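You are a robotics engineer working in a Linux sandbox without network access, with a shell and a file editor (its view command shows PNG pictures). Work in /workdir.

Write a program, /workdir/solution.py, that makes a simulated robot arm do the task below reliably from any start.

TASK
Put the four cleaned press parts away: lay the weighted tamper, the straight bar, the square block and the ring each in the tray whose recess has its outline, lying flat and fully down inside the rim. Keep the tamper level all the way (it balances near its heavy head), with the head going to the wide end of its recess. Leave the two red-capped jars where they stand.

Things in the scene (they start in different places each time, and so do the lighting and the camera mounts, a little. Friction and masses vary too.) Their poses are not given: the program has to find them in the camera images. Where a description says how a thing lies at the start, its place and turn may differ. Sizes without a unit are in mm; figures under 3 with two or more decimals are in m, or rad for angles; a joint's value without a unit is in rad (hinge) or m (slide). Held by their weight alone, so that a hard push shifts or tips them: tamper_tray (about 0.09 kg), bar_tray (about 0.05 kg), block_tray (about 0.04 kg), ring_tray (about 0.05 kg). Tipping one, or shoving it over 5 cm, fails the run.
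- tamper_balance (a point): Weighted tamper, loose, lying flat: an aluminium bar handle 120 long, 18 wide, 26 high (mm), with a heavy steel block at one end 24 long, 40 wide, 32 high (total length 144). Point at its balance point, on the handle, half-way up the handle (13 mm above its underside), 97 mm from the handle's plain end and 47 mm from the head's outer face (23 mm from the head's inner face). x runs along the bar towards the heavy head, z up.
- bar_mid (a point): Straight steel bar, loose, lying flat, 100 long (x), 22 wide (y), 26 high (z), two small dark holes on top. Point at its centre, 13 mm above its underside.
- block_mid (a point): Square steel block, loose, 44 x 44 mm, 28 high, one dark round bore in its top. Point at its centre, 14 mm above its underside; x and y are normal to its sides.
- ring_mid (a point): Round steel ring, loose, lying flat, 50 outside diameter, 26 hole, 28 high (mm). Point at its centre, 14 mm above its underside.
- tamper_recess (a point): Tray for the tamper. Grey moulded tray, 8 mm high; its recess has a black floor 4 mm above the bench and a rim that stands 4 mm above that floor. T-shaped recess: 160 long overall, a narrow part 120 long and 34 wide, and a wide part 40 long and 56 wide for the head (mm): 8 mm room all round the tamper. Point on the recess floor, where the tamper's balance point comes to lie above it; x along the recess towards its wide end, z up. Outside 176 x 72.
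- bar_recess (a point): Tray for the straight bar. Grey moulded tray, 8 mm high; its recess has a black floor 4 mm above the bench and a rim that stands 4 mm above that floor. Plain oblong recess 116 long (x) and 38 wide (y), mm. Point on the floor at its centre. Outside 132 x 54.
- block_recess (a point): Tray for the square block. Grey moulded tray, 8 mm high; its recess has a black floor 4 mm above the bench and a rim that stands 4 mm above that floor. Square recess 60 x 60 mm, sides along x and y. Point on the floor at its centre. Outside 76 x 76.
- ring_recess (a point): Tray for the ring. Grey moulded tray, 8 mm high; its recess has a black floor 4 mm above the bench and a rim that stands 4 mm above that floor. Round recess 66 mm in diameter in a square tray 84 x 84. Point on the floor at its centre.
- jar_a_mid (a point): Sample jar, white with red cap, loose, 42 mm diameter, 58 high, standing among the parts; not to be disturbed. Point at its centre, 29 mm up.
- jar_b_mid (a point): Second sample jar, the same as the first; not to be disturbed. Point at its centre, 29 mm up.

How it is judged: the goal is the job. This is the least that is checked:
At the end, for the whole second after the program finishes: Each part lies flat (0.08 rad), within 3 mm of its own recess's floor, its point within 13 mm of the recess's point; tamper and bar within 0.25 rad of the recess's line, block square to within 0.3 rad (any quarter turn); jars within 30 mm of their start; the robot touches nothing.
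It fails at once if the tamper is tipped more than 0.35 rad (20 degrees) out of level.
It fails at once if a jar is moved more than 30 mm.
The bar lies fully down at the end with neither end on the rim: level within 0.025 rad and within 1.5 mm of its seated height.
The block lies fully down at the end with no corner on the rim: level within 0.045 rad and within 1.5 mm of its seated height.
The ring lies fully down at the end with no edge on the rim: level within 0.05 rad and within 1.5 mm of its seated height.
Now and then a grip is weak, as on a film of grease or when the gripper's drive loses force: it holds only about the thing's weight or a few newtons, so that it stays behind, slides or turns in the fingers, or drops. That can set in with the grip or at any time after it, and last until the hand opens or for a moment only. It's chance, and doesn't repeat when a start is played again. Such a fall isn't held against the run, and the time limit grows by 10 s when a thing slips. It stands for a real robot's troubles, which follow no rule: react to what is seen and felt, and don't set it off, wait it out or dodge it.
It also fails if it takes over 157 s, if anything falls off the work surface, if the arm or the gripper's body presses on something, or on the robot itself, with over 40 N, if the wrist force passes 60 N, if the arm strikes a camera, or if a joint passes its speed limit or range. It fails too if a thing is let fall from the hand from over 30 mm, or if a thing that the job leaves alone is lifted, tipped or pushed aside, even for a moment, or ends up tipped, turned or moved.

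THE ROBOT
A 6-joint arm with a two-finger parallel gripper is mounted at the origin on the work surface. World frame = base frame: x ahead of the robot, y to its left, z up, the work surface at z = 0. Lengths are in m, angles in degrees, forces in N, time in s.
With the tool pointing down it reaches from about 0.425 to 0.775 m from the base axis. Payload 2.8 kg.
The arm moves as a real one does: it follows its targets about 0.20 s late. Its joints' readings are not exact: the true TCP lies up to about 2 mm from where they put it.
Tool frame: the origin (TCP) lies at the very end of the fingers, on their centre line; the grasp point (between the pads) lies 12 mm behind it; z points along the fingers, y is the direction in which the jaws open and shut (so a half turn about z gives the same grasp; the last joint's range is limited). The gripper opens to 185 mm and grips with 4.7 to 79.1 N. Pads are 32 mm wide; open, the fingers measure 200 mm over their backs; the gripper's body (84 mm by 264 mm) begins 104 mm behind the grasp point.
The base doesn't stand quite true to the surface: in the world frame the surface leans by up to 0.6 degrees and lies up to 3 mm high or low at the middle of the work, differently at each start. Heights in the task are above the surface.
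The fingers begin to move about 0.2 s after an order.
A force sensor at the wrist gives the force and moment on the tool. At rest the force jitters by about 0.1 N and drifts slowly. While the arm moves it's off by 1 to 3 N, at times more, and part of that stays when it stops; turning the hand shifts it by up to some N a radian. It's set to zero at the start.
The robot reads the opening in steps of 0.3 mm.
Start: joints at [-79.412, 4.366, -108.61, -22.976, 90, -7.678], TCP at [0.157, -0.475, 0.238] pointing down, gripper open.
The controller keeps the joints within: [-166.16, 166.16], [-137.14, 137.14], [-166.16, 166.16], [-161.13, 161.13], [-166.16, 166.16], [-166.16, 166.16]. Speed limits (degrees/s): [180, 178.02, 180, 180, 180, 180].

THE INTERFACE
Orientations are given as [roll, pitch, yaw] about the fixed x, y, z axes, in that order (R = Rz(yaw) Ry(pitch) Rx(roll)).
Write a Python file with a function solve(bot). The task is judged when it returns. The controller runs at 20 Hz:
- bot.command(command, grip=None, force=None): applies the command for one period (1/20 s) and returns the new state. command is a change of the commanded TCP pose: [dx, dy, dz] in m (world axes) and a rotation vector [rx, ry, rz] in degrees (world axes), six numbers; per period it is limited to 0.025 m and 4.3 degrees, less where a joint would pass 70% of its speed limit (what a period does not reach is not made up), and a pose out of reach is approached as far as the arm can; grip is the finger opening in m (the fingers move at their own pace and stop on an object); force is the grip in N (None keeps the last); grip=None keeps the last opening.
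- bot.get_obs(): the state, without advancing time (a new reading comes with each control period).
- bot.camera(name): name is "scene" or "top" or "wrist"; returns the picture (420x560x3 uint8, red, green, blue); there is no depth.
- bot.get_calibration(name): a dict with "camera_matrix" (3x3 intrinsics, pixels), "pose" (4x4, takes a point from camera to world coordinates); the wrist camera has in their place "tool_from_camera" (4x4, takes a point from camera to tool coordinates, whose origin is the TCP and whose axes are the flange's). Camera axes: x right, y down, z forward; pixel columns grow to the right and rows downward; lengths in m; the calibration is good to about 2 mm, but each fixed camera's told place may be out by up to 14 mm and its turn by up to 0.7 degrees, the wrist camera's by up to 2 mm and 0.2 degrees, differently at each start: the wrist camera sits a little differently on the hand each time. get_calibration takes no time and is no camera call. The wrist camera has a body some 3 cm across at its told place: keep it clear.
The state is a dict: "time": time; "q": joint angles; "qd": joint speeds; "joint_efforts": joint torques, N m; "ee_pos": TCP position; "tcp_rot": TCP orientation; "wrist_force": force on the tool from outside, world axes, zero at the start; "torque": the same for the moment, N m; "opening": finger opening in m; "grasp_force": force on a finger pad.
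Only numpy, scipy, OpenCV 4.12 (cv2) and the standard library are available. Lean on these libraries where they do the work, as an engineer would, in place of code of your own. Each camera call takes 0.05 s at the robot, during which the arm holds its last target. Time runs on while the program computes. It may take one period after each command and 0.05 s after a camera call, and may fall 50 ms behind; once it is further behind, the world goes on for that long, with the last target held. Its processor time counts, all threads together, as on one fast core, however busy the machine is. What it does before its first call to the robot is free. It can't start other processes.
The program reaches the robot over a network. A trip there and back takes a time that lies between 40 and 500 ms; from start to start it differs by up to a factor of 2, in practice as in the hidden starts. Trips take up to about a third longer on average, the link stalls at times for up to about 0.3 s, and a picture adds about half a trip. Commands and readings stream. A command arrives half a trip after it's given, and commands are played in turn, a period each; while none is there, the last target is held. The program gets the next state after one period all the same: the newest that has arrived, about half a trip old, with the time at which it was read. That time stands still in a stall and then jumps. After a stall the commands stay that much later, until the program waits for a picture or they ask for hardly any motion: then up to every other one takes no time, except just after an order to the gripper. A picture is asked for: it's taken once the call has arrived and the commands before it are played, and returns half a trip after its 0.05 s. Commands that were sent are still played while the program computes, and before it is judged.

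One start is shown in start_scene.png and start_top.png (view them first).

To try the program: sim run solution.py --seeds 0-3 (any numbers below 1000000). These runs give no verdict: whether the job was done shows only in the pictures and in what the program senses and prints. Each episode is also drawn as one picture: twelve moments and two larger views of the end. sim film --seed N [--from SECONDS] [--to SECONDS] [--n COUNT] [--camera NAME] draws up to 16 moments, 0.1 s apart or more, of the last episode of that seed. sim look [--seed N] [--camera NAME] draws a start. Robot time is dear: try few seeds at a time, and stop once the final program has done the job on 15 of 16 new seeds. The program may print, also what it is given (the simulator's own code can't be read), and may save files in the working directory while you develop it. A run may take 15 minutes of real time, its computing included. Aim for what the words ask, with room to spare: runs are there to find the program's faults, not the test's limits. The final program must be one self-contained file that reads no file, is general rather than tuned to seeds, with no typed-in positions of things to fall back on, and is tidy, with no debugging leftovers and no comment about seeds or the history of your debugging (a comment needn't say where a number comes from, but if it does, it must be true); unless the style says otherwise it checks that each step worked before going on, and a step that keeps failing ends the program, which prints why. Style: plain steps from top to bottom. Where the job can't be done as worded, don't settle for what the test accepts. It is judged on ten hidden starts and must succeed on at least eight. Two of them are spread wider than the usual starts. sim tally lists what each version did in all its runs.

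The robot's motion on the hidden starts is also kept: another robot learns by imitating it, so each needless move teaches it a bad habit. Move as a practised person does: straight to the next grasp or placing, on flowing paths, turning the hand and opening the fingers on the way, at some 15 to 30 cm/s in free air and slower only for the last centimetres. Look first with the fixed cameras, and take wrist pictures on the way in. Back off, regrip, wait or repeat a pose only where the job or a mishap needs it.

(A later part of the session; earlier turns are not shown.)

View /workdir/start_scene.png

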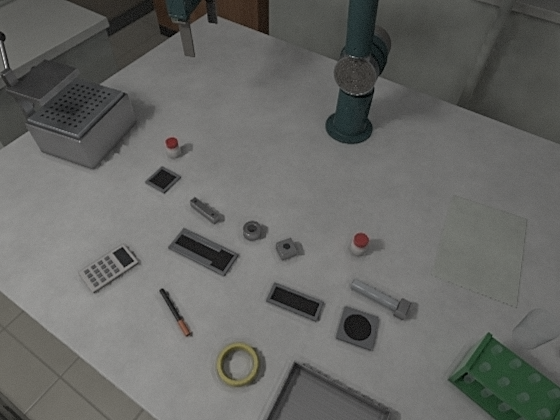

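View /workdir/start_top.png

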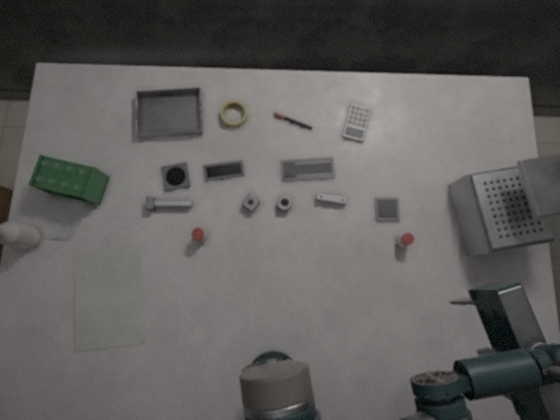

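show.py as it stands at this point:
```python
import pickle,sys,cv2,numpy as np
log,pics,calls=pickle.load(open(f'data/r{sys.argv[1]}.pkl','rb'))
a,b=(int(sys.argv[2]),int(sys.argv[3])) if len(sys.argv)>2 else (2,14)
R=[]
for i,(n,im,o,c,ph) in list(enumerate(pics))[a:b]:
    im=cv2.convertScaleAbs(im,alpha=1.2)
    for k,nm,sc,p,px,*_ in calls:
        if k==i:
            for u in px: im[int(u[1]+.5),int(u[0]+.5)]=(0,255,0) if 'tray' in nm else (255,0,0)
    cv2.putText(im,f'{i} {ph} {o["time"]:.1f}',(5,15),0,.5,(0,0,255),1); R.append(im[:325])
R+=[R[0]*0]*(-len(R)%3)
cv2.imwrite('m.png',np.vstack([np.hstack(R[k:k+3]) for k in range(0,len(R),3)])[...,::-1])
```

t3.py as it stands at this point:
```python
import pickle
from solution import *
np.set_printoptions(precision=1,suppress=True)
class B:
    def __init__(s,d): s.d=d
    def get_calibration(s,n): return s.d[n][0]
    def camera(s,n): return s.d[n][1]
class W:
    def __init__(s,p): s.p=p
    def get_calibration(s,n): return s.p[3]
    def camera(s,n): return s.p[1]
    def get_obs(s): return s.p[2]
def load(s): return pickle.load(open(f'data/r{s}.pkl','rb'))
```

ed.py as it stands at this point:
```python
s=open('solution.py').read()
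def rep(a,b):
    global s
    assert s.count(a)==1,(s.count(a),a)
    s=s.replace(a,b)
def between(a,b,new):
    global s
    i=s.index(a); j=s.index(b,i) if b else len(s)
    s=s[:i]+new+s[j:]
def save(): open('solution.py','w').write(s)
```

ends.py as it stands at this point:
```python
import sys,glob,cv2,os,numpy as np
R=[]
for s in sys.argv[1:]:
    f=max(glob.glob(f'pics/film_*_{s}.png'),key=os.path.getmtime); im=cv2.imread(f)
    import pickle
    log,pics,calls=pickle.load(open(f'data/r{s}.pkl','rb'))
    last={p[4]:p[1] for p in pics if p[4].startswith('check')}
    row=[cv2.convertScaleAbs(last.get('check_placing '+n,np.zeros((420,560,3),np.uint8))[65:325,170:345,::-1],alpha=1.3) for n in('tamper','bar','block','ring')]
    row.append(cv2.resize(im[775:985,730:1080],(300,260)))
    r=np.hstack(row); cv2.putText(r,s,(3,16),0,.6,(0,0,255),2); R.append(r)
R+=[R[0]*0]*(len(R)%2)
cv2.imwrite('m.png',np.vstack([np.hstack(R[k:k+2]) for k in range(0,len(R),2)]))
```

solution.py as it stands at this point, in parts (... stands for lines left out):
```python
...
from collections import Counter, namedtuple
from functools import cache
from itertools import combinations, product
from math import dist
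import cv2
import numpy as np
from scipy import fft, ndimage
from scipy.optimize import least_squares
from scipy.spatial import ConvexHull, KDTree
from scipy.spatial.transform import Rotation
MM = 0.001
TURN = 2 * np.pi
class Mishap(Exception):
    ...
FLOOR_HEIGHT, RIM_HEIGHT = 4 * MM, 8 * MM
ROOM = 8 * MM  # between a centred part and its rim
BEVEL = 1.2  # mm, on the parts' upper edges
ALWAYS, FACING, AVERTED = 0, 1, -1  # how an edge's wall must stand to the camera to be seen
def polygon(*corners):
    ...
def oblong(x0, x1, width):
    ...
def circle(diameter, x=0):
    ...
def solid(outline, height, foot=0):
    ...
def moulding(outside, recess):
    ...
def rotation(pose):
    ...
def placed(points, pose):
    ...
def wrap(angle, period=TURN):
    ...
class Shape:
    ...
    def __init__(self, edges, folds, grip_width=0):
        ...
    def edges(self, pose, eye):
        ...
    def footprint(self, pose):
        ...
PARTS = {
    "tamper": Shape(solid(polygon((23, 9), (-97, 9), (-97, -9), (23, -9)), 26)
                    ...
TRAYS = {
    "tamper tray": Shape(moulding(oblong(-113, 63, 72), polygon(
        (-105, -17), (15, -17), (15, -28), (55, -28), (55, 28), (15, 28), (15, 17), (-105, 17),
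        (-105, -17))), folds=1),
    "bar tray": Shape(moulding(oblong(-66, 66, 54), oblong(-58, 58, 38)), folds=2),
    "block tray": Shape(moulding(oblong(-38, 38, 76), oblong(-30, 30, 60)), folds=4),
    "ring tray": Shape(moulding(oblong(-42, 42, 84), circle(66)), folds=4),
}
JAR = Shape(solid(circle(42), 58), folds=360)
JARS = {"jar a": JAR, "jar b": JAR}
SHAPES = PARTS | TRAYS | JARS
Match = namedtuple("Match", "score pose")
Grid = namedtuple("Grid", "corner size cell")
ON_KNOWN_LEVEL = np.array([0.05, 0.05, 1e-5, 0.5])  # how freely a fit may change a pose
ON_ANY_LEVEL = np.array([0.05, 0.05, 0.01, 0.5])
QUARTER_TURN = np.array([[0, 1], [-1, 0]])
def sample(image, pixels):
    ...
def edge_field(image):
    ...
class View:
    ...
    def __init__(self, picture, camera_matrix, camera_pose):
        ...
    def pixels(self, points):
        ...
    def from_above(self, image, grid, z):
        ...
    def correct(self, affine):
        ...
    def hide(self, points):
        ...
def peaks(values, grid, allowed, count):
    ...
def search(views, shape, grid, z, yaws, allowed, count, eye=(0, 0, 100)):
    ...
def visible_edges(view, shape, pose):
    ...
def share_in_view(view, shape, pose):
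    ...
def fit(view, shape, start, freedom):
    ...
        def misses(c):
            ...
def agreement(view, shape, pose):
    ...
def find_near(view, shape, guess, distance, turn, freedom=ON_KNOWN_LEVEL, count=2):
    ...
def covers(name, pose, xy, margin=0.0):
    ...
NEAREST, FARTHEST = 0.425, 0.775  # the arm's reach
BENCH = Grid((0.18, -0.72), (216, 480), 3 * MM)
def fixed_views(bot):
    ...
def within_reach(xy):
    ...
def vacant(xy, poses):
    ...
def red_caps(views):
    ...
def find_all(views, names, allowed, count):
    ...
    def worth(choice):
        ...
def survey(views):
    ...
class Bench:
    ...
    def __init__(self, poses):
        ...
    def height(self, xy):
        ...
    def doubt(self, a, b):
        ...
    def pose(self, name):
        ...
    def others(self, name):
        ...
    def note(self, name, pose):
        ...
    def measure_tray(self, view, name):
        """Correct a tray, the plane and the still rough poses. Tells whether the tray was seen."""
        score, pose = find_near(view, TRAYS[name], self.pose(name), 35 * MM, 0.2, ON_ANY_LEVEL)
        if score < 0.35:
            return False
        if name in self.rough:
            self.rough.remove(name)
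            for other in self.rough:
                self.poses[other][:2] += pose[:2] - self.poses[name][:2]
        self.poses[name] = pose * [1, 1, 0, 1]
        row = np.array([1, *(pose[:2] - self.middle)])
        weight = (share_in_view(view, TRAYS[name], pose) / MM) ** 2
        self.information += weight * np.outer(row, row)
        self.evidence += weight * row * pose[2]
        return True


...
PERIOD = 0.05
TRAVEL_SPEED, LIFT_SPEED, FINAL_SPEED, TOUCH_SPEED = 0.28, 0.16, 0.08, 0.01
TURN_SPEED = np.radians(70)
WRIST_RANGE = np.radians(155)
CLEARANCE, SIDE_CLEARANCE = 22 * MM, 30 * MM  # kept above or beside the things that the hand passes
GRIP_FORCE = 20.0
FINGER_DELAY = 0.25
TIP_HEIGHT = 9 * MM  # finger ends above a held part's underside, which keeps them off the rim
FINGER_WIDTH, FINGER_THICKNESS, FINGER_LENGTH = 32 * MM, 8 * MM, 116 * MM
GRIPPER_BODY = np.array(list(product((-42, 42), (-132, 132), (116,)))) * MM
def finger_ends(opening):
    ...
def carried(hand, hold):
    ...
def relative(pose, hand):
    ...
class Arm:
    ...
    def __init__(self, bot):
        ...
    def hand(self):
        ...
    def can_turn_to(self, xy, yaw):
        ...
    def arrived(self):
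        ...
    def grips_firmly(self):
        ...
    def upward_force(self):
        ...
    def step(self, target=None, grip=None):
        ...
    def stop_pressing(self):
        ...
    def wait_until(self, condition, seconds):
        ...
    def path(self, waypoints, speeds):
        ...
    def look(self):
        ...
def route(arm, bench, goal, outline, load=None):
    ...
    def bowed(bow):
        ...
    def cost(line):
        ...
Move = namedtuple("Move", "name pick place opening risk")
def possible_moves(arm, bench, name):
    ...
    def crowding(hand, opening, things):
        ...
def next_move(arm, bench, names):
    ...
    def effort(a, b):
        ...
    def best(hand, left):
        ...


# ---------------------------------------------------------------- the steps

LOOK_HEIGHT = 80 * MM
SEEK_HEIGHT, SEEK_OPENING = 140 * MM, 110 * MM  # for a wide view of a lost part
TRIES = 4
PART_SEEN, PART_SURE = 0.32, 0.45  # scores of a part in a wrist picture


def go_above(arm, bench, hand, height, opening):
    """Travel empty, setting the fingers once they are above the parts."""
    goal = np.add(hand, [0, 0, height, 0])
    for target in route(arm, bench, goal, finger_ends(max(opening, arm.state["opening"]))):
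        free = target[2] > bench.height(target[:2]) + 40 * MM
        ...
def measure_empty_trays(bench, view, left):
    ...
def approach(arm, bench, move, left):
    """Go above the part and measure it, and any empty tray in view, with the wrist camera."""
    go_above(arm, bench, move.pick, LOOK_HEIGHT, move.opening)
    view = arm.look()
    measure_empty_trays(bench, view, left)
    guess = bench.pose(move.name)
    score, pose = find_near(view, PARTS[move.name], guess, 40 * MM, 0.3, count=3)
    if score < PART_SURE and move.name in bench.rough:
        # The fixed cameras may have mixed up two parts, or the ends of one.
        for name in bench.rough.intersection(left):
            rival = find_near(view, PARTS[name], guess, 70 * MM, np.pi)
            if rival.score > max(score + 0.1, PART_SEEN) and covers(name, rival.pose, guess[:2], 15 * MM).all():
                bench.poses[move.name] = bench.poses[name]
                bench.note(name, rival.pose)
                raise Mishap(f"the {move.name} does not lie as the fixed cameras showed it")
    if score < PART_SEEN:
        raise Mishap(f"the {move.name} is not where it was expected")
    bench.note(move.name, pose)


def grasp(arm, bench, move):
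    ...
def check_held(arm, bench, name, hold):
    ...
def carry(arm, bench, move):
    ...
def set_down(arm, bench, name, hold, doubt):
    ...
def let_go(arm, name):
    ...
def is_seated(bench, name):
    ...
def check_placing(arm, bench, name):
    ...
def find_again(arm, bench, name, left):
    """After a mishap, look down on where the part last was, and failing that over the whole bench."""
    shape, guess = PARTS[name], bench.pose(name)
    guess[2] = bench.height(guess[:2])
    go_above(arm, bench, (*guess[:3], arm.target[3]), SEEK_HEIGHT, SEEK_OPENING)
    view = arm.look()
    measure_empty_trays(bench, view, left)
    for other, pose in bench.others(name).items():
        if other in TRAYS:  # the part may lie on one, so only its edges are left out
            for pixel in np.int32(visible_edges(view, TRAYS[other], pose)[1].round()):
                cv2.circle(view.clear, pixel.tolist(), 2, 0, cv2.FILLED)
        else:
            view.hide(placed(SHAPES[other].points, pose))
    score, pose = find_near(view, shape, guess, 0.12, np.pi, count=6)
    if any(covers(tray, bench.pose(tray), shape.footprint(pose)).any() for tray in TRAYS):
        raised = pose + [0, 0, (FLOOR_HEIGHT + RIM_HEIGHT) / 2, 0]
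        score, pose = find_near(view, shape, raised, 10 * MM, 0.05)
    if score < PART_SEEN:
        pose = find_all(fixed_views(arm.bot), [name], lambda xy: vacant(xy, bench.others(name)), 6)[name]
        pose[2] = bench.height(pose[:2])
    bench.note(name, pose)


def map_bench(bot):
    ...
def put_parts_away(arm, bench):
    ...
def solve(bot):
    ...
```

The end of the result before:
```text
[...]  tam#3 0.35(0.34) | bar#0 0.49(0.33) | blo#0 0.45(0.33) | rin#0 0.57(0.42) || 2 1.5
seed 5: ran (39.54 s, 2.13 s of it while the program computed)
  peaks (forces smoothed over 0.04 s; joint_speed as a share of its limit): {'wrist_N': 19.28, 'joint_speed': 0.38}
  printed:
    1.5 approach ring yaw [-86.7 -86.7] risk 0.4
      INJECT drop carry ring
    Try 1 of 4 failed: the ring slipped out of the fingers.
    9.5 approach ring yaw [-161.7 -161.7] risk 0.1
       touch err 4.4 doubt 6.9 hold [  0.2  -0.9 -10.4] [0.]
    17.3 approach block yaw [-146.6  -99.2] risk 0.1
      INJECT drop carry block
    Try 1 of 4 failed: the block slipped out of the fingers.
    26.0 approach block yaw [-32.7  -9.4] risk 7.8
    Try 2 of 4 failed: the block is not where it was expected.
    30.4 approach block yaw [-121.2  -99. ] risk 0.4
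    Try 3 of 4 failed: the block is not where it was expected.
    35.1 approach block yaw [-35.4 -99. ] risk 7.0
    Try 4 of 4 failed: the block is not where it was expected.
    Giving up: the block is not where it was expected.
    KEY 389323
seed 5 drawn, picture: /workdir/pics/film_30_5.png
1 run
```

```bash
cd /workdir; python3 show.py 5 2 14; python3 -c "
from t3 import *
l,p,c=load(5)
for x in c:
    if x[0]>6: print(x[0],p[x[0]][4],x[1],round(x[2],2),x[3]*1e3)"
```

View /workdir/m.png

```text
7 approach block block 0.39 [517.9  62.7  -1.1 697.3]
7 approach block block 0.39 [517.9  62.7  -1.1 697.3]
7 approach block tamper 0.12 [ 540.6   11.4   -1.1 1911.4]
7 approach block bar 0.16 [ 524.9   22.9   -1.1 1767. ]
9 find_again block block tray 0.71 [ 553. -314.   -5. 1406.]
9 find_again block block 0.27 [  551.8  -245.9    -2.2 -2078.1]
12 approach block bar tray 0.69 [ 697.8 -180.5   -0.5 1391.3]
12 approach block block tray 0.67 [ 553.2 -314.9   -3.9 1408. ]
12 approach block block 0.17 [ 550.4 -235.    -2.7 1131.3]
13 find_again block bar tray 0.7 [ 698.5 -180.9    0.7 1390.1]
13 find_again block block tray 0.65 [ 553.7 -314.3   -2.6 1414. ]
13 find_again block block 0.24 [ 551.6 -235.4   -2.7 1117.3]
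16 approach block block 0.05 [ 421.  -308.1   -4.1 1043.5]
17 find_again block block 0.2 [ 451.  -277.3   -4.1  806.9]
20 approach block bar tray 0.7 [ 697.9 -180.5    0.1 1390.9]
20 approach block block tray 0.66 [ 553.2 -314.7   -3.5 1407. ]
20 approach block block 0.15 [ 551.2 -234.1   -2.5 1115. ]
```

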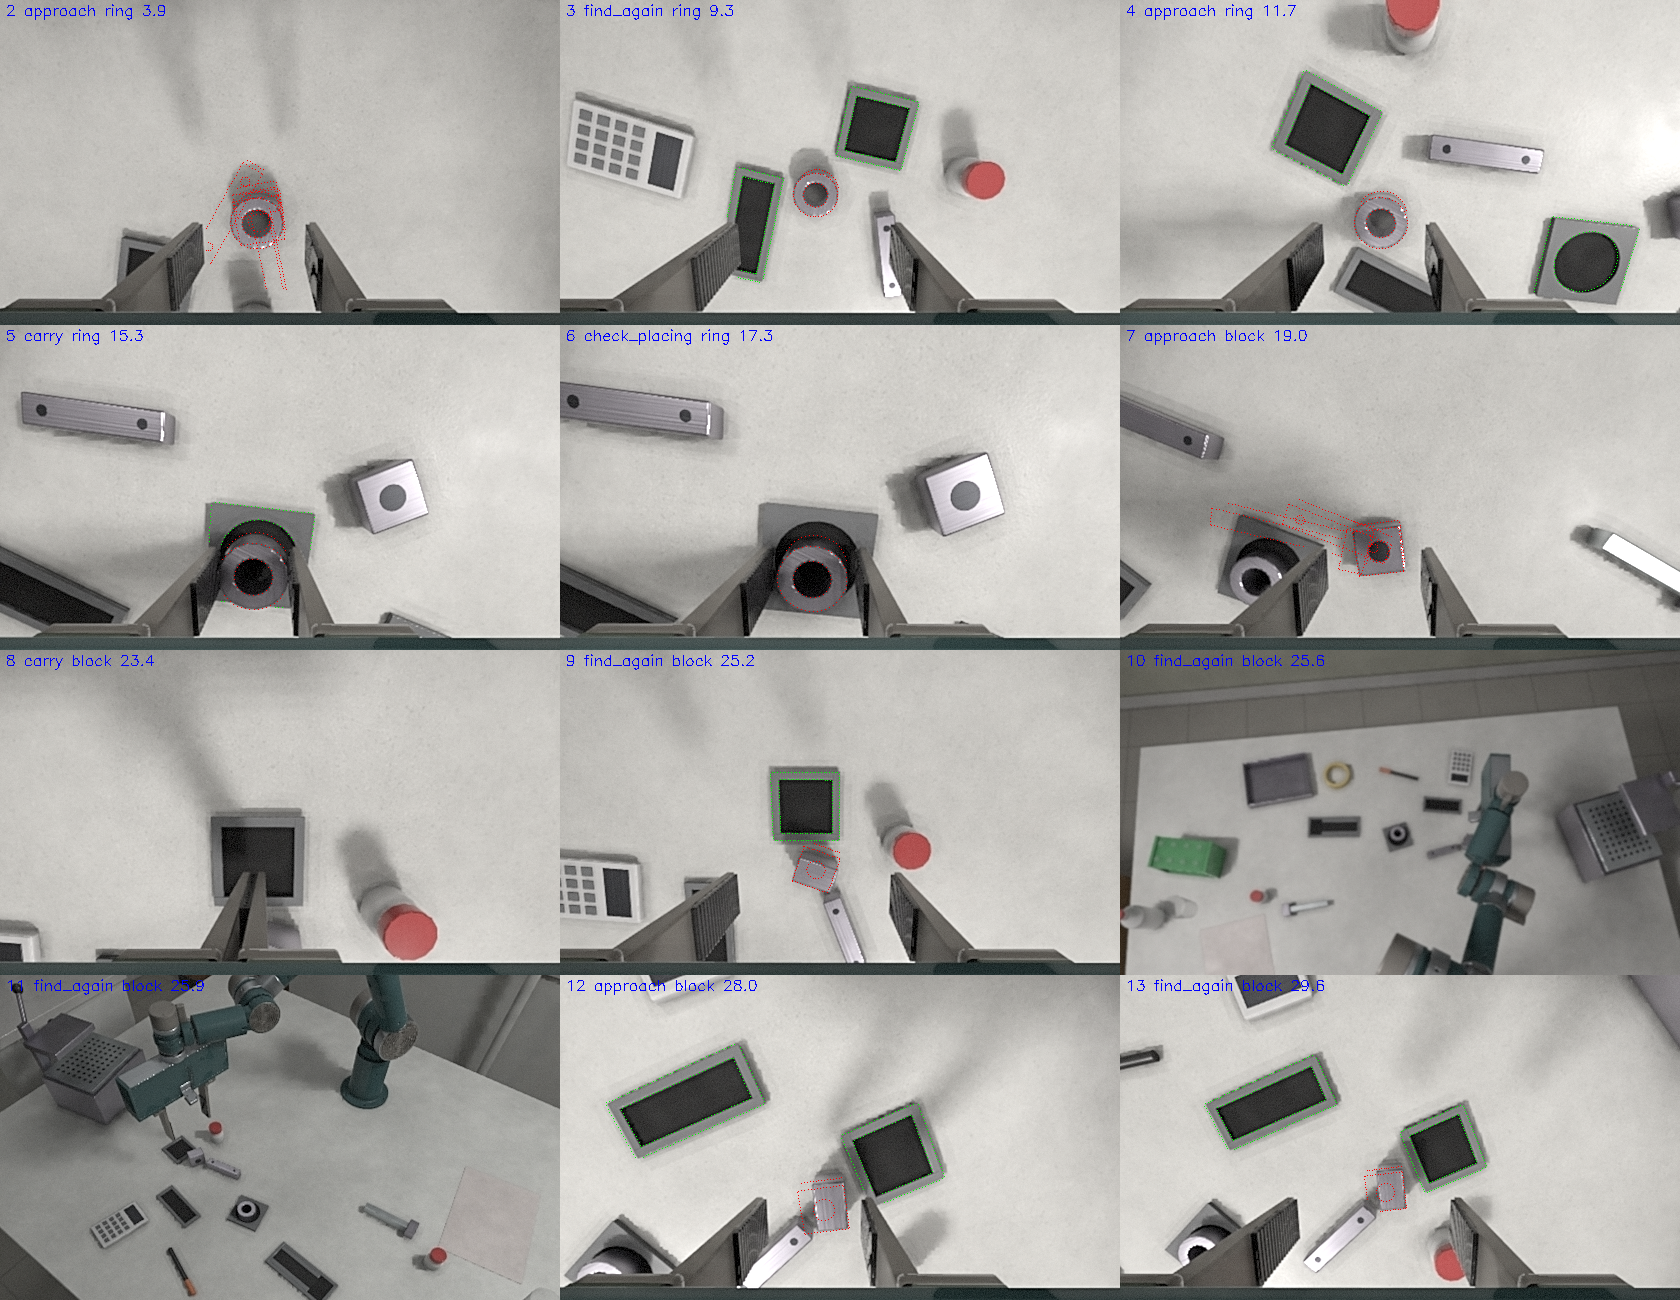

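```bash
cd /workdir; cat > t7.py <<'E'
from t3 import *
from collections import defaultdict
D=defaultdict(list)
for s in (0,1,2,3,4,5,20,21,22,23):
    l,p,c=load(s); done=set()
    for x in c:
        ph=p[x[0]][4]
        if (x[0],x[1]) not in done and ph.split()[-1] in x[1]: D[ph.split()[0],x[1]].append(round(float(x[2]),2)); done.add((x[0],x[1]))
for k in sorted(D): print(k,sorted(D[k]))
l,p,c=load(5); x=[x for x in c if x[0]==7][0]
im=cv2.resize(p[7][1],None,fx=6,fy=6,interpolation=cv2.INTER_CUBIC)
for u in x[4]: cv2.circle(im,(int(u[0]*6+3),int(u[1]*6+3)),1,(255,0,0),-1)
cv2.imwrite('m2.png',im[1100:1600,1300:1800,::-1])
E
python3 t7.py
```

View /workdir/m2.png

```text
('approach', 'bar') [0.49, 0.54, 0.57, 0.57, 0.58, 0.61, 0.63, 0.64, 0.64]
('approach', 'block') [0.05, 0.15, 0.17, 0.39, 0.54, 0.56, 0.57, 0.57, 0.59, 0.62, 0.65, 0.66, 0.66, 0.68, 0.69]
('approach', 'block tray') [0.66, 0.67, 0.75]
('approach', 'ring') [0.41, 0.41, 0.44, 0.45, 0.46, 0.46, 0.47, 0.49, 0.49, 0.5]
('approach', 'ring tray') [0.71, 0.75]
('approach', 'tamper') [0.43, 0.46, 0.46, 0.5, 0.53, 0.59, 0.61, 0.62, 0.64, 0.64, 0.66, 0.68, 0.69, 0.7]
('approach', 'tamper tray') [0.62, 0.78]
('carry', 'bar') [0.58, 0.63, 0.63, 0.68, 0.68, 0.72, 0.73, 0.77]
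('carry', 'bar tray') [0.72, 0.75, 0.77, 0.78, 0.78, 0.79, 0.8, 0.81]
('carry', 'block') [0.61, 0.63, 0.67, 0.68, 0.7, 0.7, 0.72, 0.77, 0.83]
('carry', 'block tray') [0.65, 0.7, 0.72, 0.73, 0.73, 0.77, 0.79, 0.8, 0.81]
('carry', 'ring') [0.48, 0.5, 0.52, 0.53, 0.56, 0.57, 0.58, 0.6, 0.64]
('carry', 'ring tray') [0.7, 0.71, 0.72, 0.72, 0.73, 0.76, 0.76, 0.78, 0.79]
('carry', 'tamper') [0.59, 0.65, 0.69, 0.69, 0.69, 0.71, 0.72, 0.78]
('carry', 'tamper tray') [0.63, 0.64, 0.65, 0.74, 0.76, 0.76, 0.79, 0.8]
('check_placing', 'bar') [0.66, 0.68, 0.71, 0.71, 0.74, 0.75, 0.76, 0.78]
('check_placing', 'block') [0.65, 0.66, 0.68, 0.68, 0.69, 0.7, 0.74, 0.75, 0.76]
('check_placing', 'ring') [0.61, 0.61, 0.62, 0.63, 0.63, 0.64, 0.64, 0.65, 0.66]
('check_placing', 'tamper') [0.65, 0.65, 0.65, 0.68, 0.71, 0.72, 0.73, 0.74]
('find_again', 'bar') [0.55]
('find_again', 'block') [0.2, 0.24, 0.27, 0.58, 0.67]
('find_again', 'block tray') [0.65, 0.71, 0.76]
('find_again', 'ring') [0.45]
('find_again', 'tamper') [0.43, 0.44, 0.52, 0.54, 0.58]
('find_again', 'tamper tray') [0.73]
```

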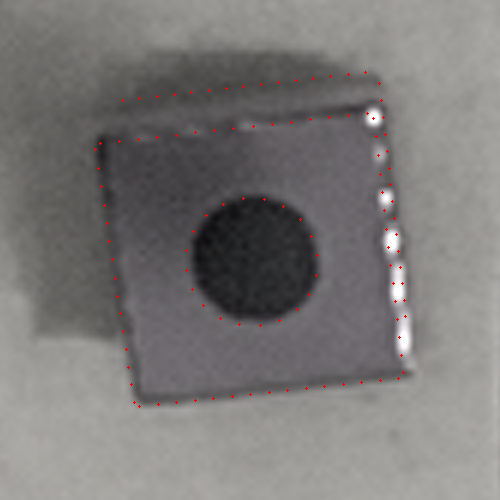

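```bash
cd /workdir; python3 - <<'E'
from ed import *
rep("PART_SEEN, PART_SURE = 0.32, 0.45  # scores of a part in a wrist picture\n",
"# Least scores of a part in a wrist picture: where it is expected, anywhere, and beyond doubt.\nPART_SEEN, PART_FOUND, PART_SURE = 0.26, 0.32, 0.45\n")
rep("max(score + 0.1, PART_SEEN)","max(score + 0.1, PART_FOUND)")
rep("    if score < PART_SEEN:\n        pose = find_all","    if score < PART_FOUND:\n        pose = find_all")
rep("Correct a tray, the plane and the still rough poses. Tells whether the tray was seen.","If the tray is seen, correct its pose, the plane and the poses that are still rough.")
rep("            return False\n        if name in self.rough","            return\n        if name in self.rough")
rep("row * pose[2]\n        return True\n","row * pose[2]\n")
rep("is not where it was expected","is not seen lying flat where it was expected")
save()
E
cat > ends.py <<'E'
import sys,glob,cv2,os,numpy as np
R=[]
for s in sys.argv[1:]:
    im=cv2.imread(max(glob.glob(f'pics/film_*_{s}.png'),key=os.path.getmtime))
    r=np.hstack([cv2.resize(im[735:1015,170:390],(264,336)),cv2.resize(im[765:975,720:1100],(608,336),interpolation=cv2.INTER_CUBIC),cv2.resize(im[490:675,940:1170],(418,336),interpolation=cv2.INTER_CUBIC)])
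    r=cv2.convertScaleAbs(r,alpha=1.35); cv2.putText(r,s,(3,20),0,.7,(0,0,255),2); R.append(r)
cv2.imwrite('m.png',np.vstack(R))
E
sim run solution.py --seeds 100-103; python3 ends.py 100 101 102 103
```

View /workdir/m.png

```text
seed 100: ran (41.96 s, 1.86 s of it while the program computed)
  peaks (forces smoothed over 0.04 s; joint_speed as a share of its limit): {'wrist_N': 29.8, 'joint_speed': 0.49}
  printed:
    All four parts lie in their trays.
seed 101: ran (38.89 s, 2.37 s of it while the program computed)
  peaks (forces smoothed over 0.04 s; joint_speed as a share of its limit): {'wrist_N': 19.63, 'joint_speed': 0.35}
  printed:
    All four parts lie in their trays.
seed 102: ran (41.04 s, 1.49 s of it while the program computed)
  peaks (forces smoothed over 0.04 s; joint_speed as a share of its limit): {'wrist_N': 23.29, 'joint_speed': 0.33}
  printed:
    All four parts lie in their trays.
seed 103: ran (38.09 s, 1.69 s of it while the program computed)
  peaks (forces smoothed over 0.04 s; joint_speed as a share of its limit): {'wrist_N': 27.02, 'joint_speed': 0.36}
  printed:
    All four parts lie in their trays.
seed 100 drawn, picture: /workdir/pics/film_34_100.png
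seed 101 drawn, picture: /workdir/pics/film_34_101.png
seed 102 drawn, picture: /workdir/pics/film_34_102.png
seed 103 drawn, picture: /workdir/pics/film_34_103.png
4 run
```

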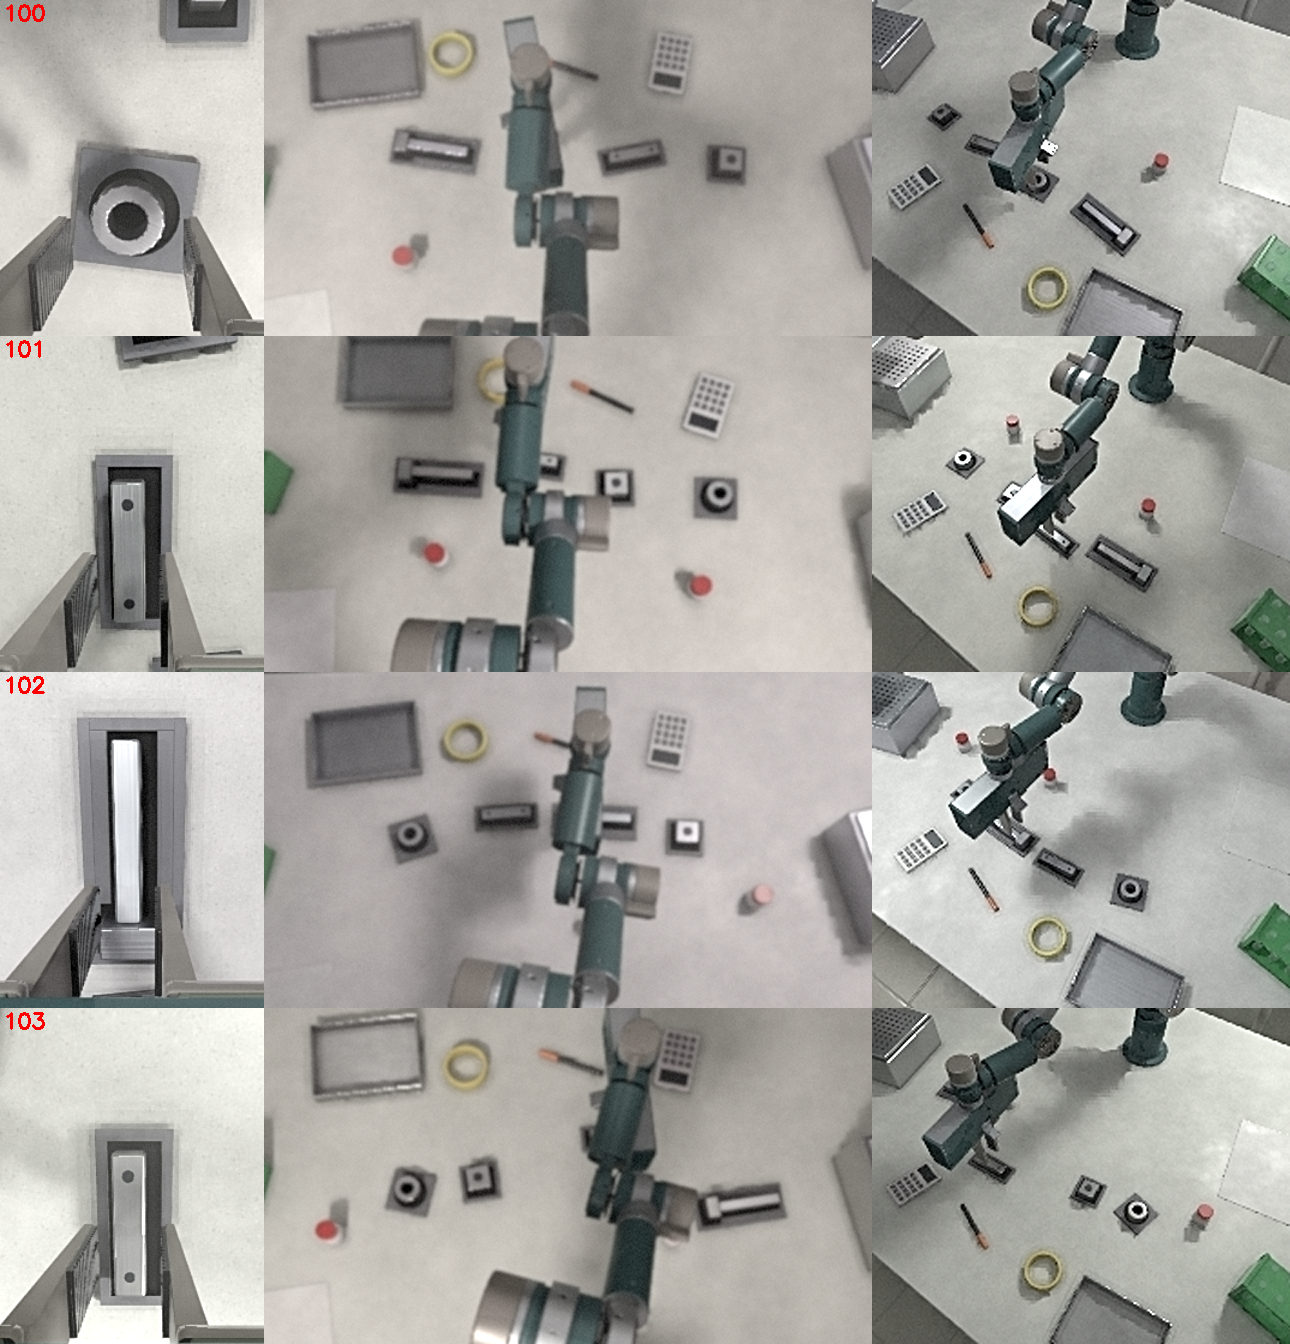

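```bash
cd /workdir; sim run solution.py --seeds 104-109 | grep -v drawn; python3 ends.py 104 105 106 107 108 109; sim tally | tail -3
```

View /workdir/m.png

```text
seed 104: ran (39.48 s, 1.25 s of it while the program computed)
  peaks (forces smoothed over 0.04 s; joint_speed as a share of its limit): {'wrist_N': 21.8, 'joint_speed': 0.3}
  printed:
    All four parts lie in their trays.
seed 105: ran (41.88 s, 1.32 s of it while the program computed)
  peaks (forces smoothed over 0.04 s; joint_speed as a share of its limit): {'wrist_N': 25.97, 'joint_speed': 0.35}
  printed:
    All four parts lie in their trays.
seed 106: ran (41.18 s, 0.9 s of it while the program computed)
  peaks (forces smoothed over 0.04 s; joint_speed as a share of its limit): {'wrist_N': 26.12, 'joint_speed': 0.33}
  printed:
    All four parts lie in their trays.
seed 107: ran (38.64 s, 1.52 s of it while the program computed)
  peaks (forces smoothed over 0.04 s; joint_speed as a share of its limit): {'wrist_N': 23.59, 'joint_speed': 0.33}
  printed:
    All four parts lie in their trays.
seed 108: ran (43.75 s, 1.03 s of it while the program computed)
  peaks (forces smoothed over 0.04 s; joint_speed as a share of its limit): {'wrist_N': 22.43, 'joint_speed': 0.32}
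  printed:
    Try 1 of 4 failed: the block slipped out of the fingers.
    All four parts lie in their trays.
seed 109: ran (38.38 s, 0.98 s of it while the program computed)
  peaks (forces smoothed over 0.04 s; joint_speed as a share of its limit): {'wrist_N': 19.22, 'joint_speed': 0.44}
  printed:
    All four parts lie in their trays.
6 run
version 8, dev.py: 4 runs, on seeds 20-23; peak wrist force 20 N, highest fall 0 mm, largest shift of a thing to be left alone 0 mm
version 9, dev.py: 1 runs, on seeds 5; peak wrist force 19 N, highest fall 24 mm, largest shift of a thing to be left alone 0 mm
version 10, solution.py as it stands: 10 runs, on seeds 100-109; peak wrist force 30 N, highest fall 0 mm, largest shift of a thing to be left alone 0 mm
```

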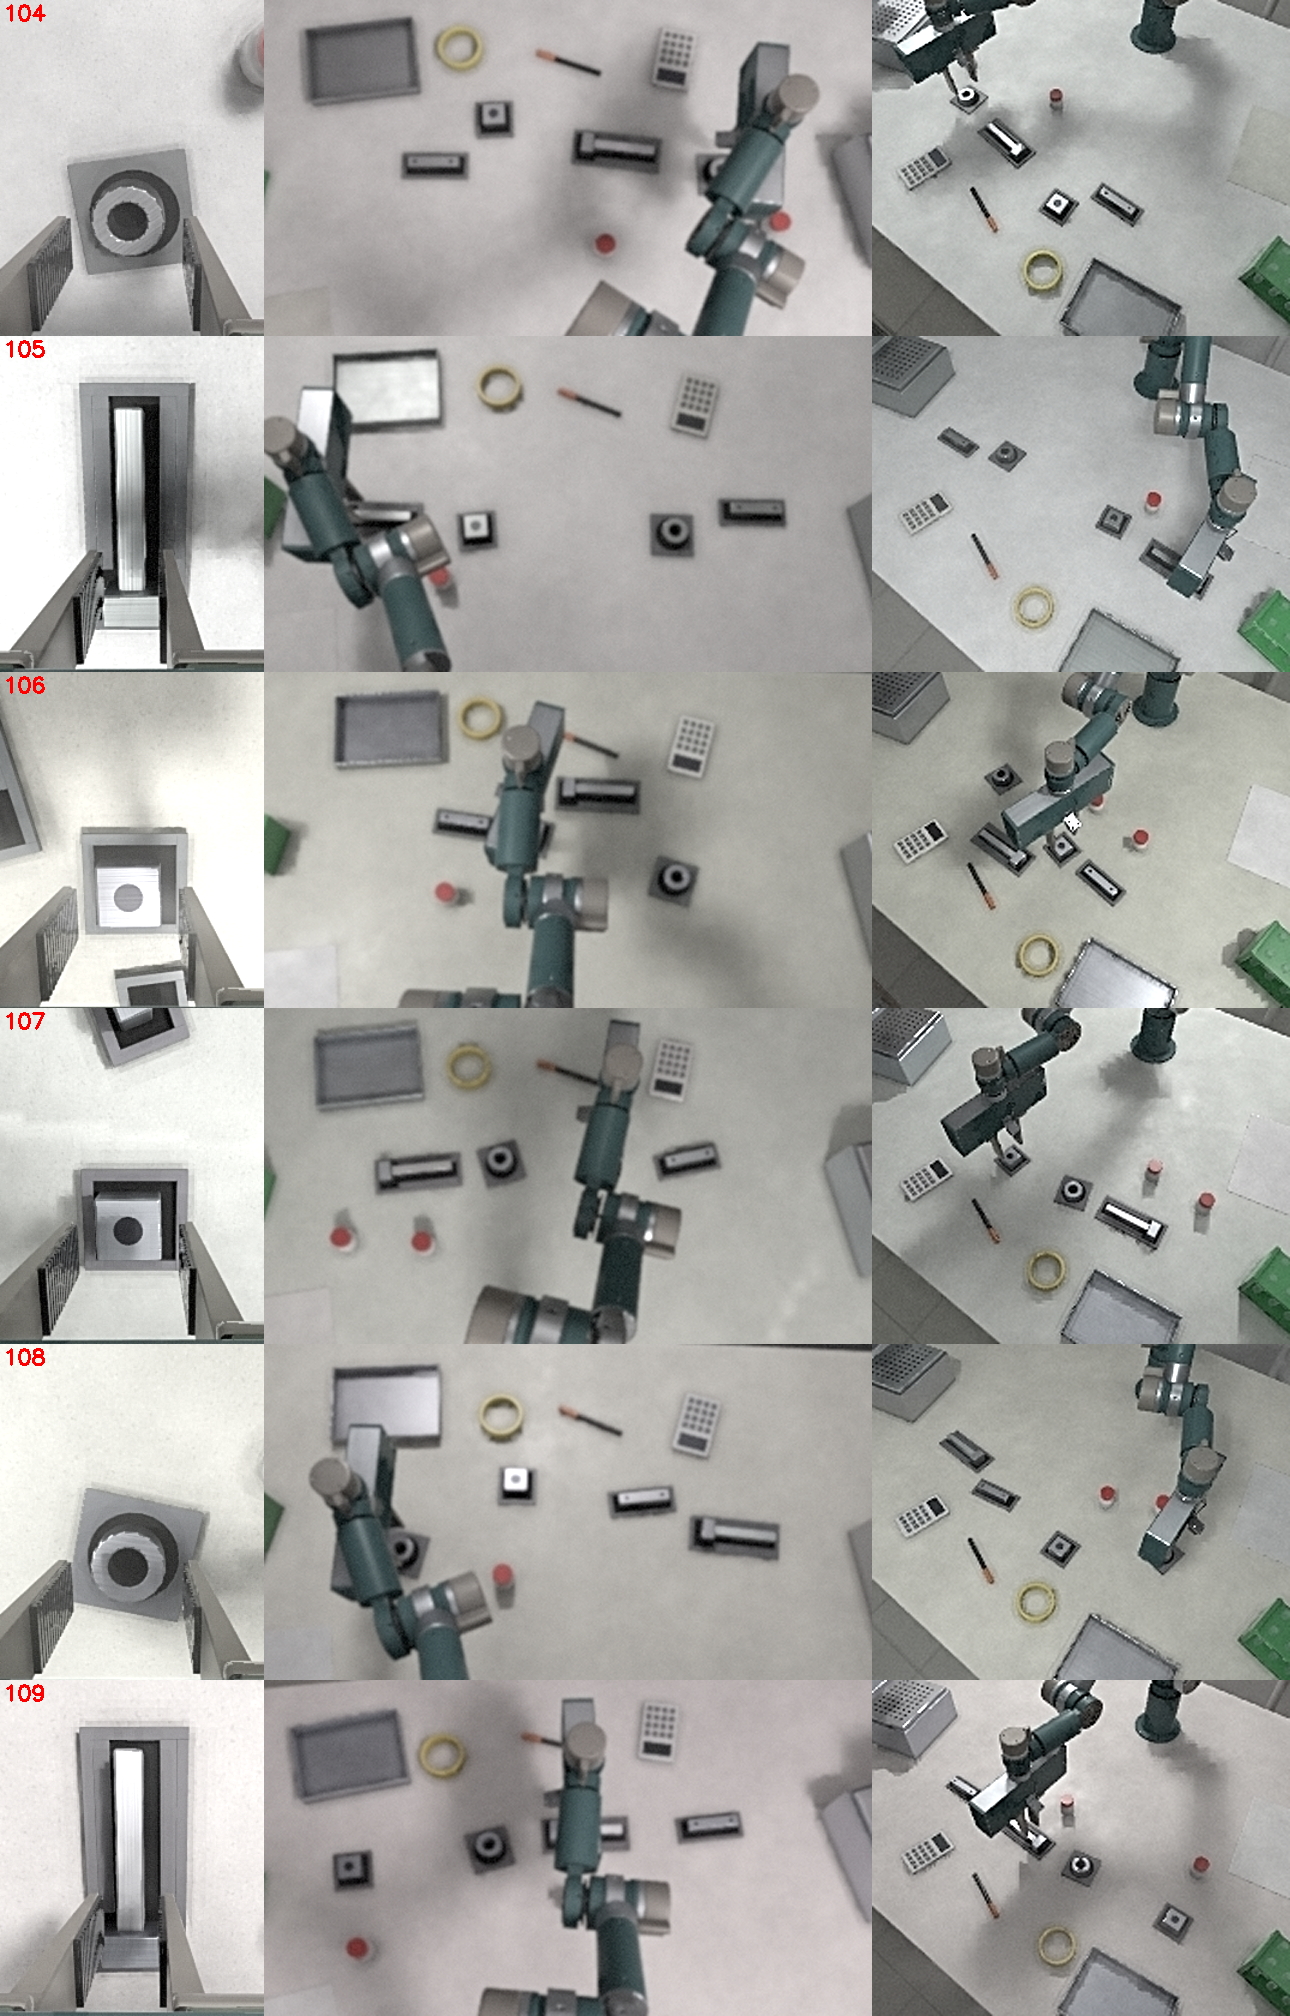

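```bash
cd /workdir; sim run solution.py --seeds 110-115 | grep -v drawn; python3 ends.py 110 111 112 113 114 115; sim tally
```

View /workdir/m.png

```text
seed 110: ran (41.27 s, 1.04 s of it while the program computed)
  peaks (forces smoothed over 0.04 s; joint_speed as a share of its limit): {'wrist_N': 17.94, 'joint_speed': 0.4}
  printed:
    All four parts lie in their trays.
seed 111: ran (40.38 s, 1.01 s of it while the program computed)
  peaks (forces smoothed over 0.04 s; joint_speed as a share of its limit): {'wrist_N': 21.04, 'joint_speed': 0.26}
  printed:
    All four parts lie in their trays.
seed 112: ran (36.67 s, 1.77 s of it while the program computed)
  peaks (forces smoothed over 0.04 s; joint_speed as a share of its limit): {'wrist_N': 18.12, 'joint_speed': 0.3}
  printed:
    All four parts lie in their trays.
seed 113: ran (45.15 s, 1.89 s of it while the program computed)
  peaks (forces smoothed over 0.04 s; joint_speed as a share of its limit): {'wrist_N': 27.19, 'joint_speed': 0.4}
  printed:
    Try 1 of 4 failed: the bar slipped out of the fingers.
    All four parts lie in their trays.
seed 114: ran (39.79 s, 1.39 s of it while the program computed)
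  peaks (forces smoothed over 0.04 s; joint_speed as a share of its limit): {'wrist_N': 37.19, 'joint_speed': 0.34}
  printed:
    Try 1 of 4 failed: the tamper is not seen to lie inside its rim.
    All four parts lie in their trays.
seed 115: ran (42.24 s, 0.79 s of it while the program computed)
  peaks (forces smoothed over 0.04 s; joint_speed as a share of its limit): {'wrist_N': 26.06, 'joint_speed': 0.28}
  printed:
    Try 1 of 4 failed: the bar slipped out of the fingers.
    All four parts lie in their trays.
6 run
version 1, probe.py: 1 runs, on seeds 0; peak wrist force 0 N, highest fall 0 mm, largest shift of a thing to be left alone 0 mm
version 2, probe.py: 14 runs, on seeds 0-13; peak wrist force 0 N, highest fall 0 mm, largest shift of a thing to be left alone 0 mm
version 3, probe.py: 1 runs, on seeds 9; peak wrist force 2 N, highest fall 0 mm, largest shift of a thing to be left alone 0 mm
version 4, dev.py: 1 runs, on seeds 9; peak wrist force 16 N, highest fall 0 mm, largest shift of a thing to be left alone 0 mm
version 5, dev.py: 3 runs, on seeds 0-2; peak wrist force 25 N, highest fall 0 mm, largest shift of a thing to be left alone 0 mm
version 6, dev.py: 3 runs, on seeds 0-2; peak wrist force 22 N, highest fall 0 mm, largest shift of a thing to be left alone 0 mm
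version 7, dev.py: 2 runs, on seeds 3-4; peak wrist force 32 N, highest fall 42 mm, largest shift of a thing to be left alone 0 mm
version 8, dev.py: 4 runs, on seeds 20-23; peak wrist force 20 N, highest fall 0 mm, largest shift of a thing to be left alone 0 mm
version 9, dev.py: 1 runs, on seeds 5; peak wrist force 19 N, highest fall 24 mm, largest shift of a thing to be left alone 0 mm
version 10, solution.py as it stands: 16 runs, on seeds 100-115; peak wrist force 37 N, highest fall 0 mm, largest shift of a thing to be left alone 0 mm
```

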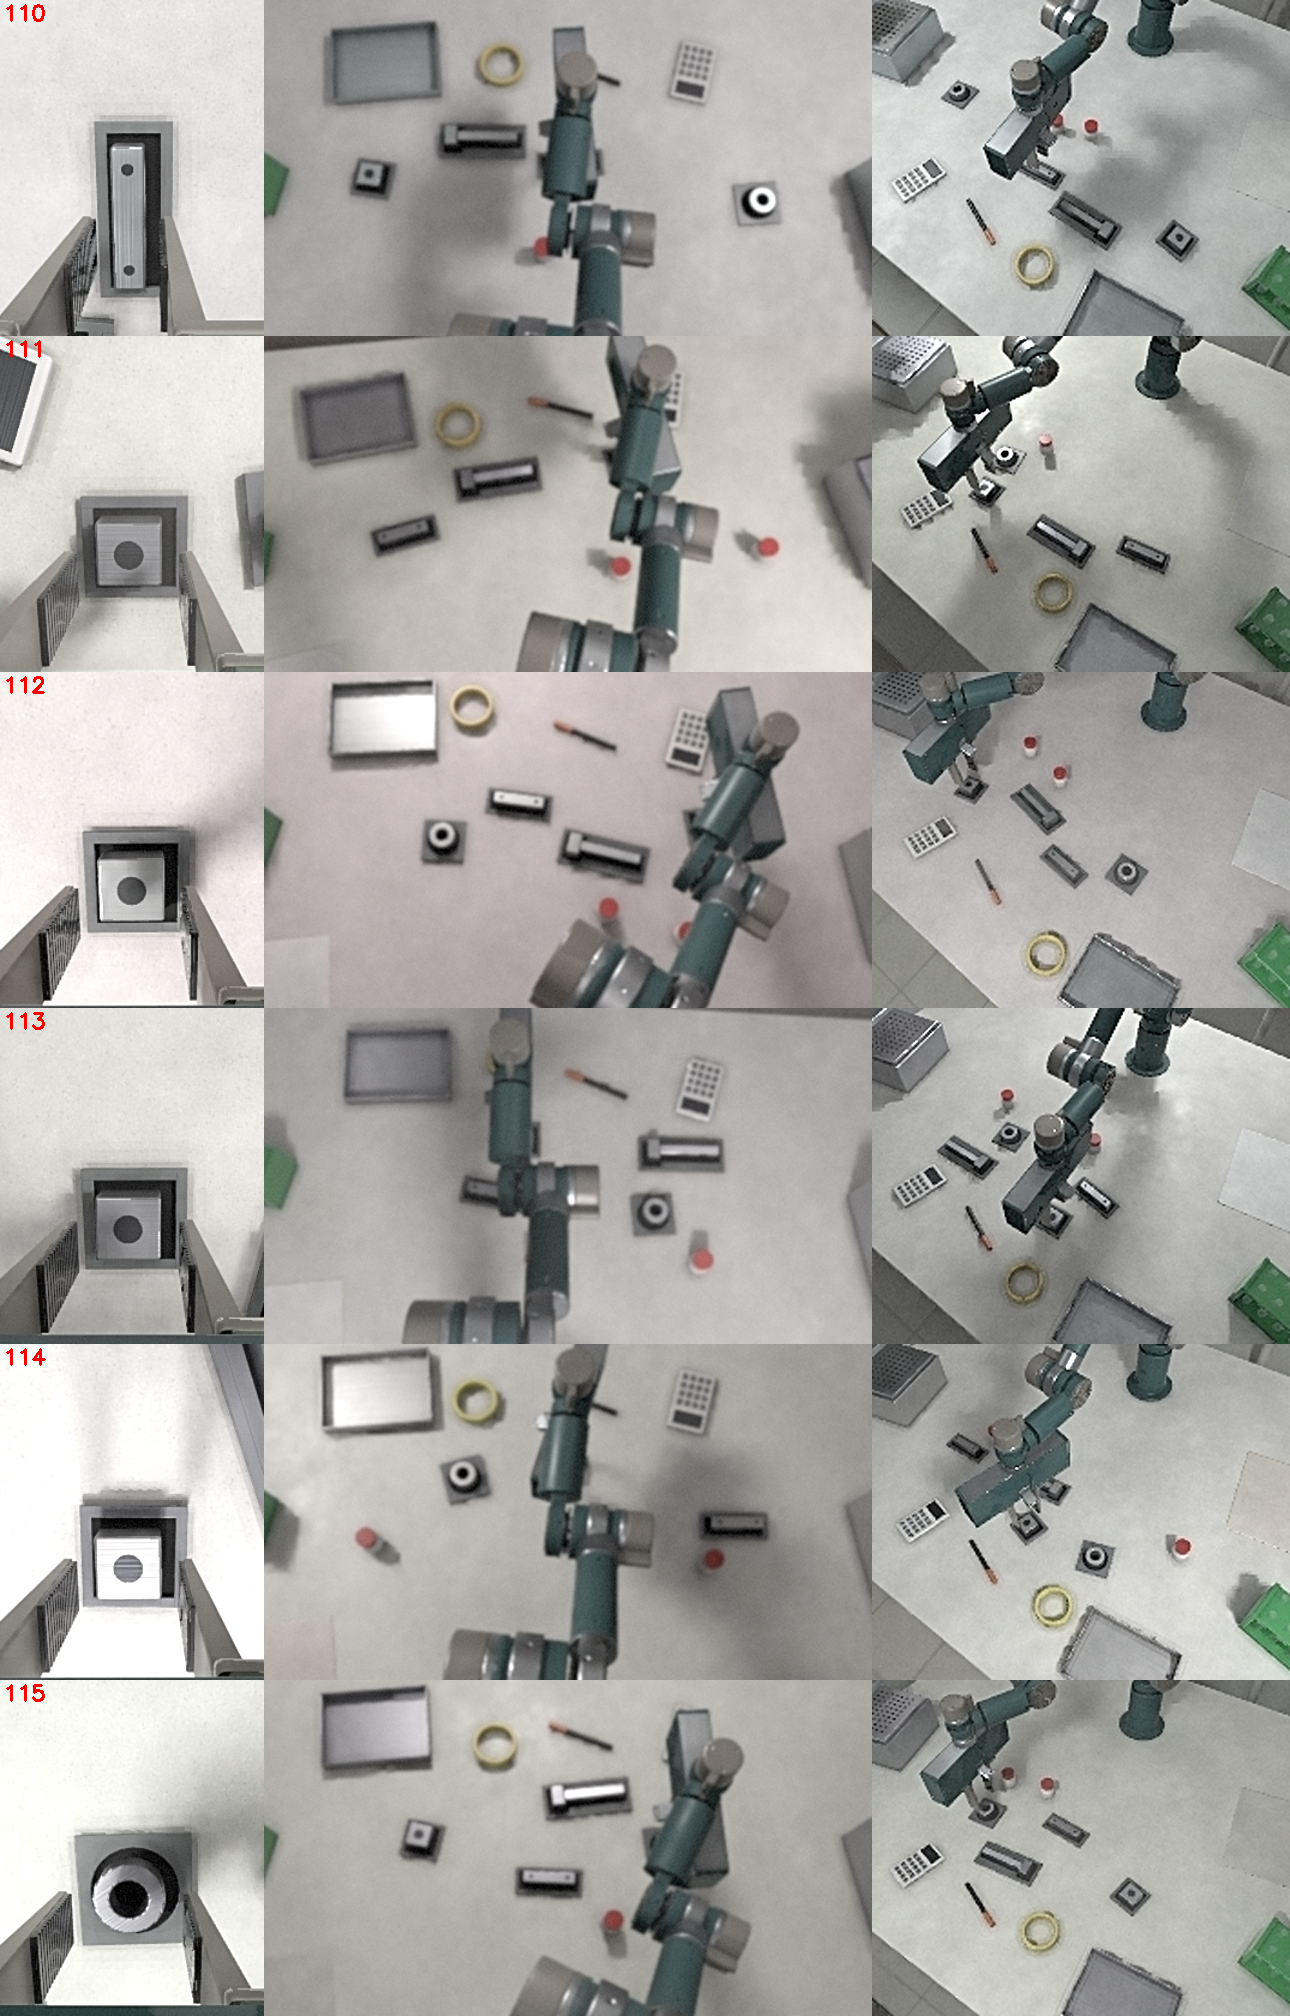

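```bash
cd /workdir; sim film --seed 114 --camera wrist --from 2 --to 36 --n 16; cp $(ls -t pics/*|head -1) m2.png
```

View /workdir/m2.png

```text
picture: /workdir/pics/part_0_114.png
```

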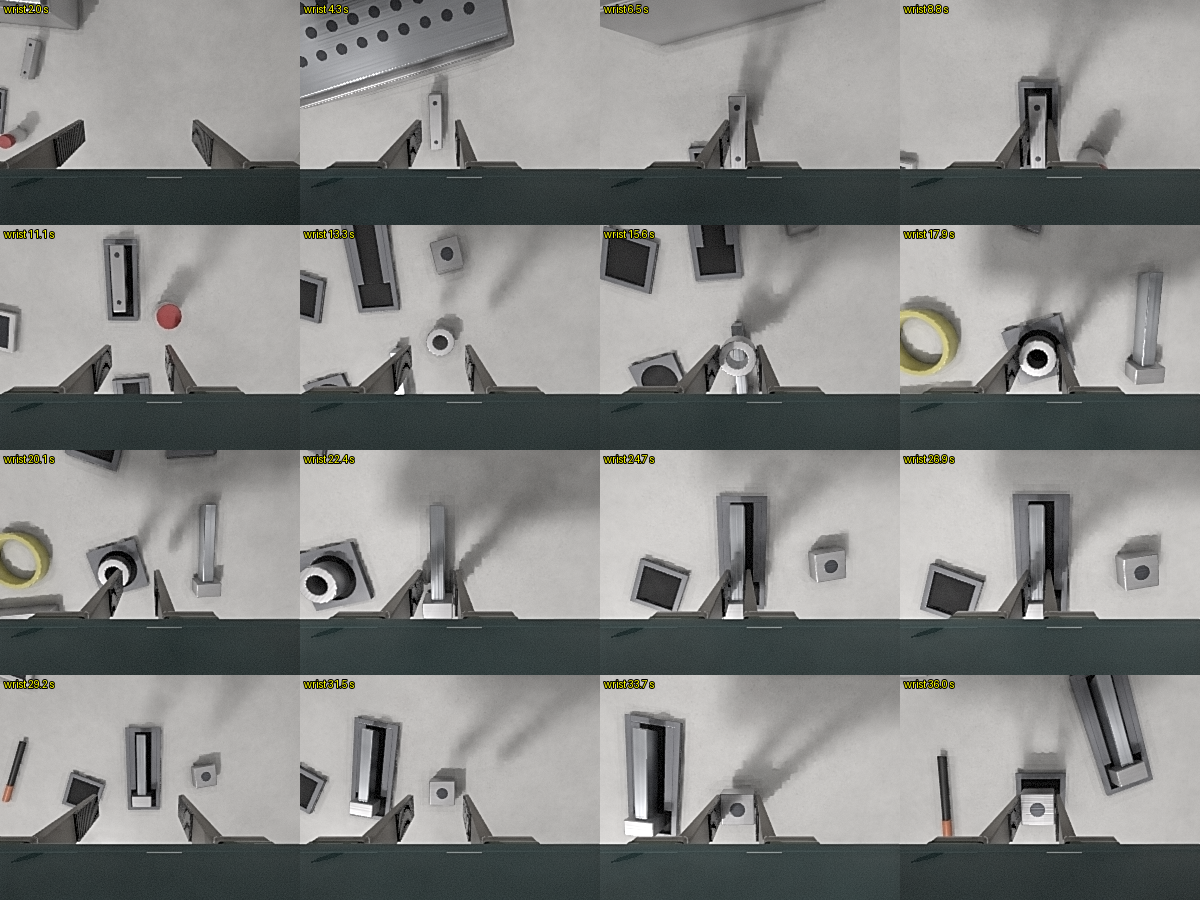

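```bash
cd /workdir; python3 -c "import solution; print('imports ok')"; grep -nE "open\(|pickle|seed|debug|TODO" solution.py; grep -n "print(" solution.py; wc -l solution.py; sim tally | tail -1
```

```text
imports ok
107:    def footprint(self, pose):
282:    sides = ConvexHull(SHAPES[name].footprint(pose)).equations
522:    obstacles = [(KDTree(SHAPES[name].footprint(pose)), pose[2] + SHAPES[name].height)
554:    footprints = {other: SHAPES[other].footprint(pose) for other, pose in bench.others(name).items()}
726:    offset = np.linalg.norm(shape.footprint(pose) - shape.footprint(seat), axis=1).max()
756:    if any(covers(tray, bench.pose(tray), shape.footprint(pose)).any() for tray in TRAYS):
788:            print(f"Try {mishaps[move.name]} of {TRIES} failed: {mishap}.")
802:        print(f"Giving up: {mishap}.")
806:    print("All four parts lie in their trays.")
806 solution.py
version 10, solution.py as it stands: 16 runs, on seeds 100-115; peak wrist force 37 N, highest fall 0 mm, largest shift of a thing to be left alone 0 mm
```

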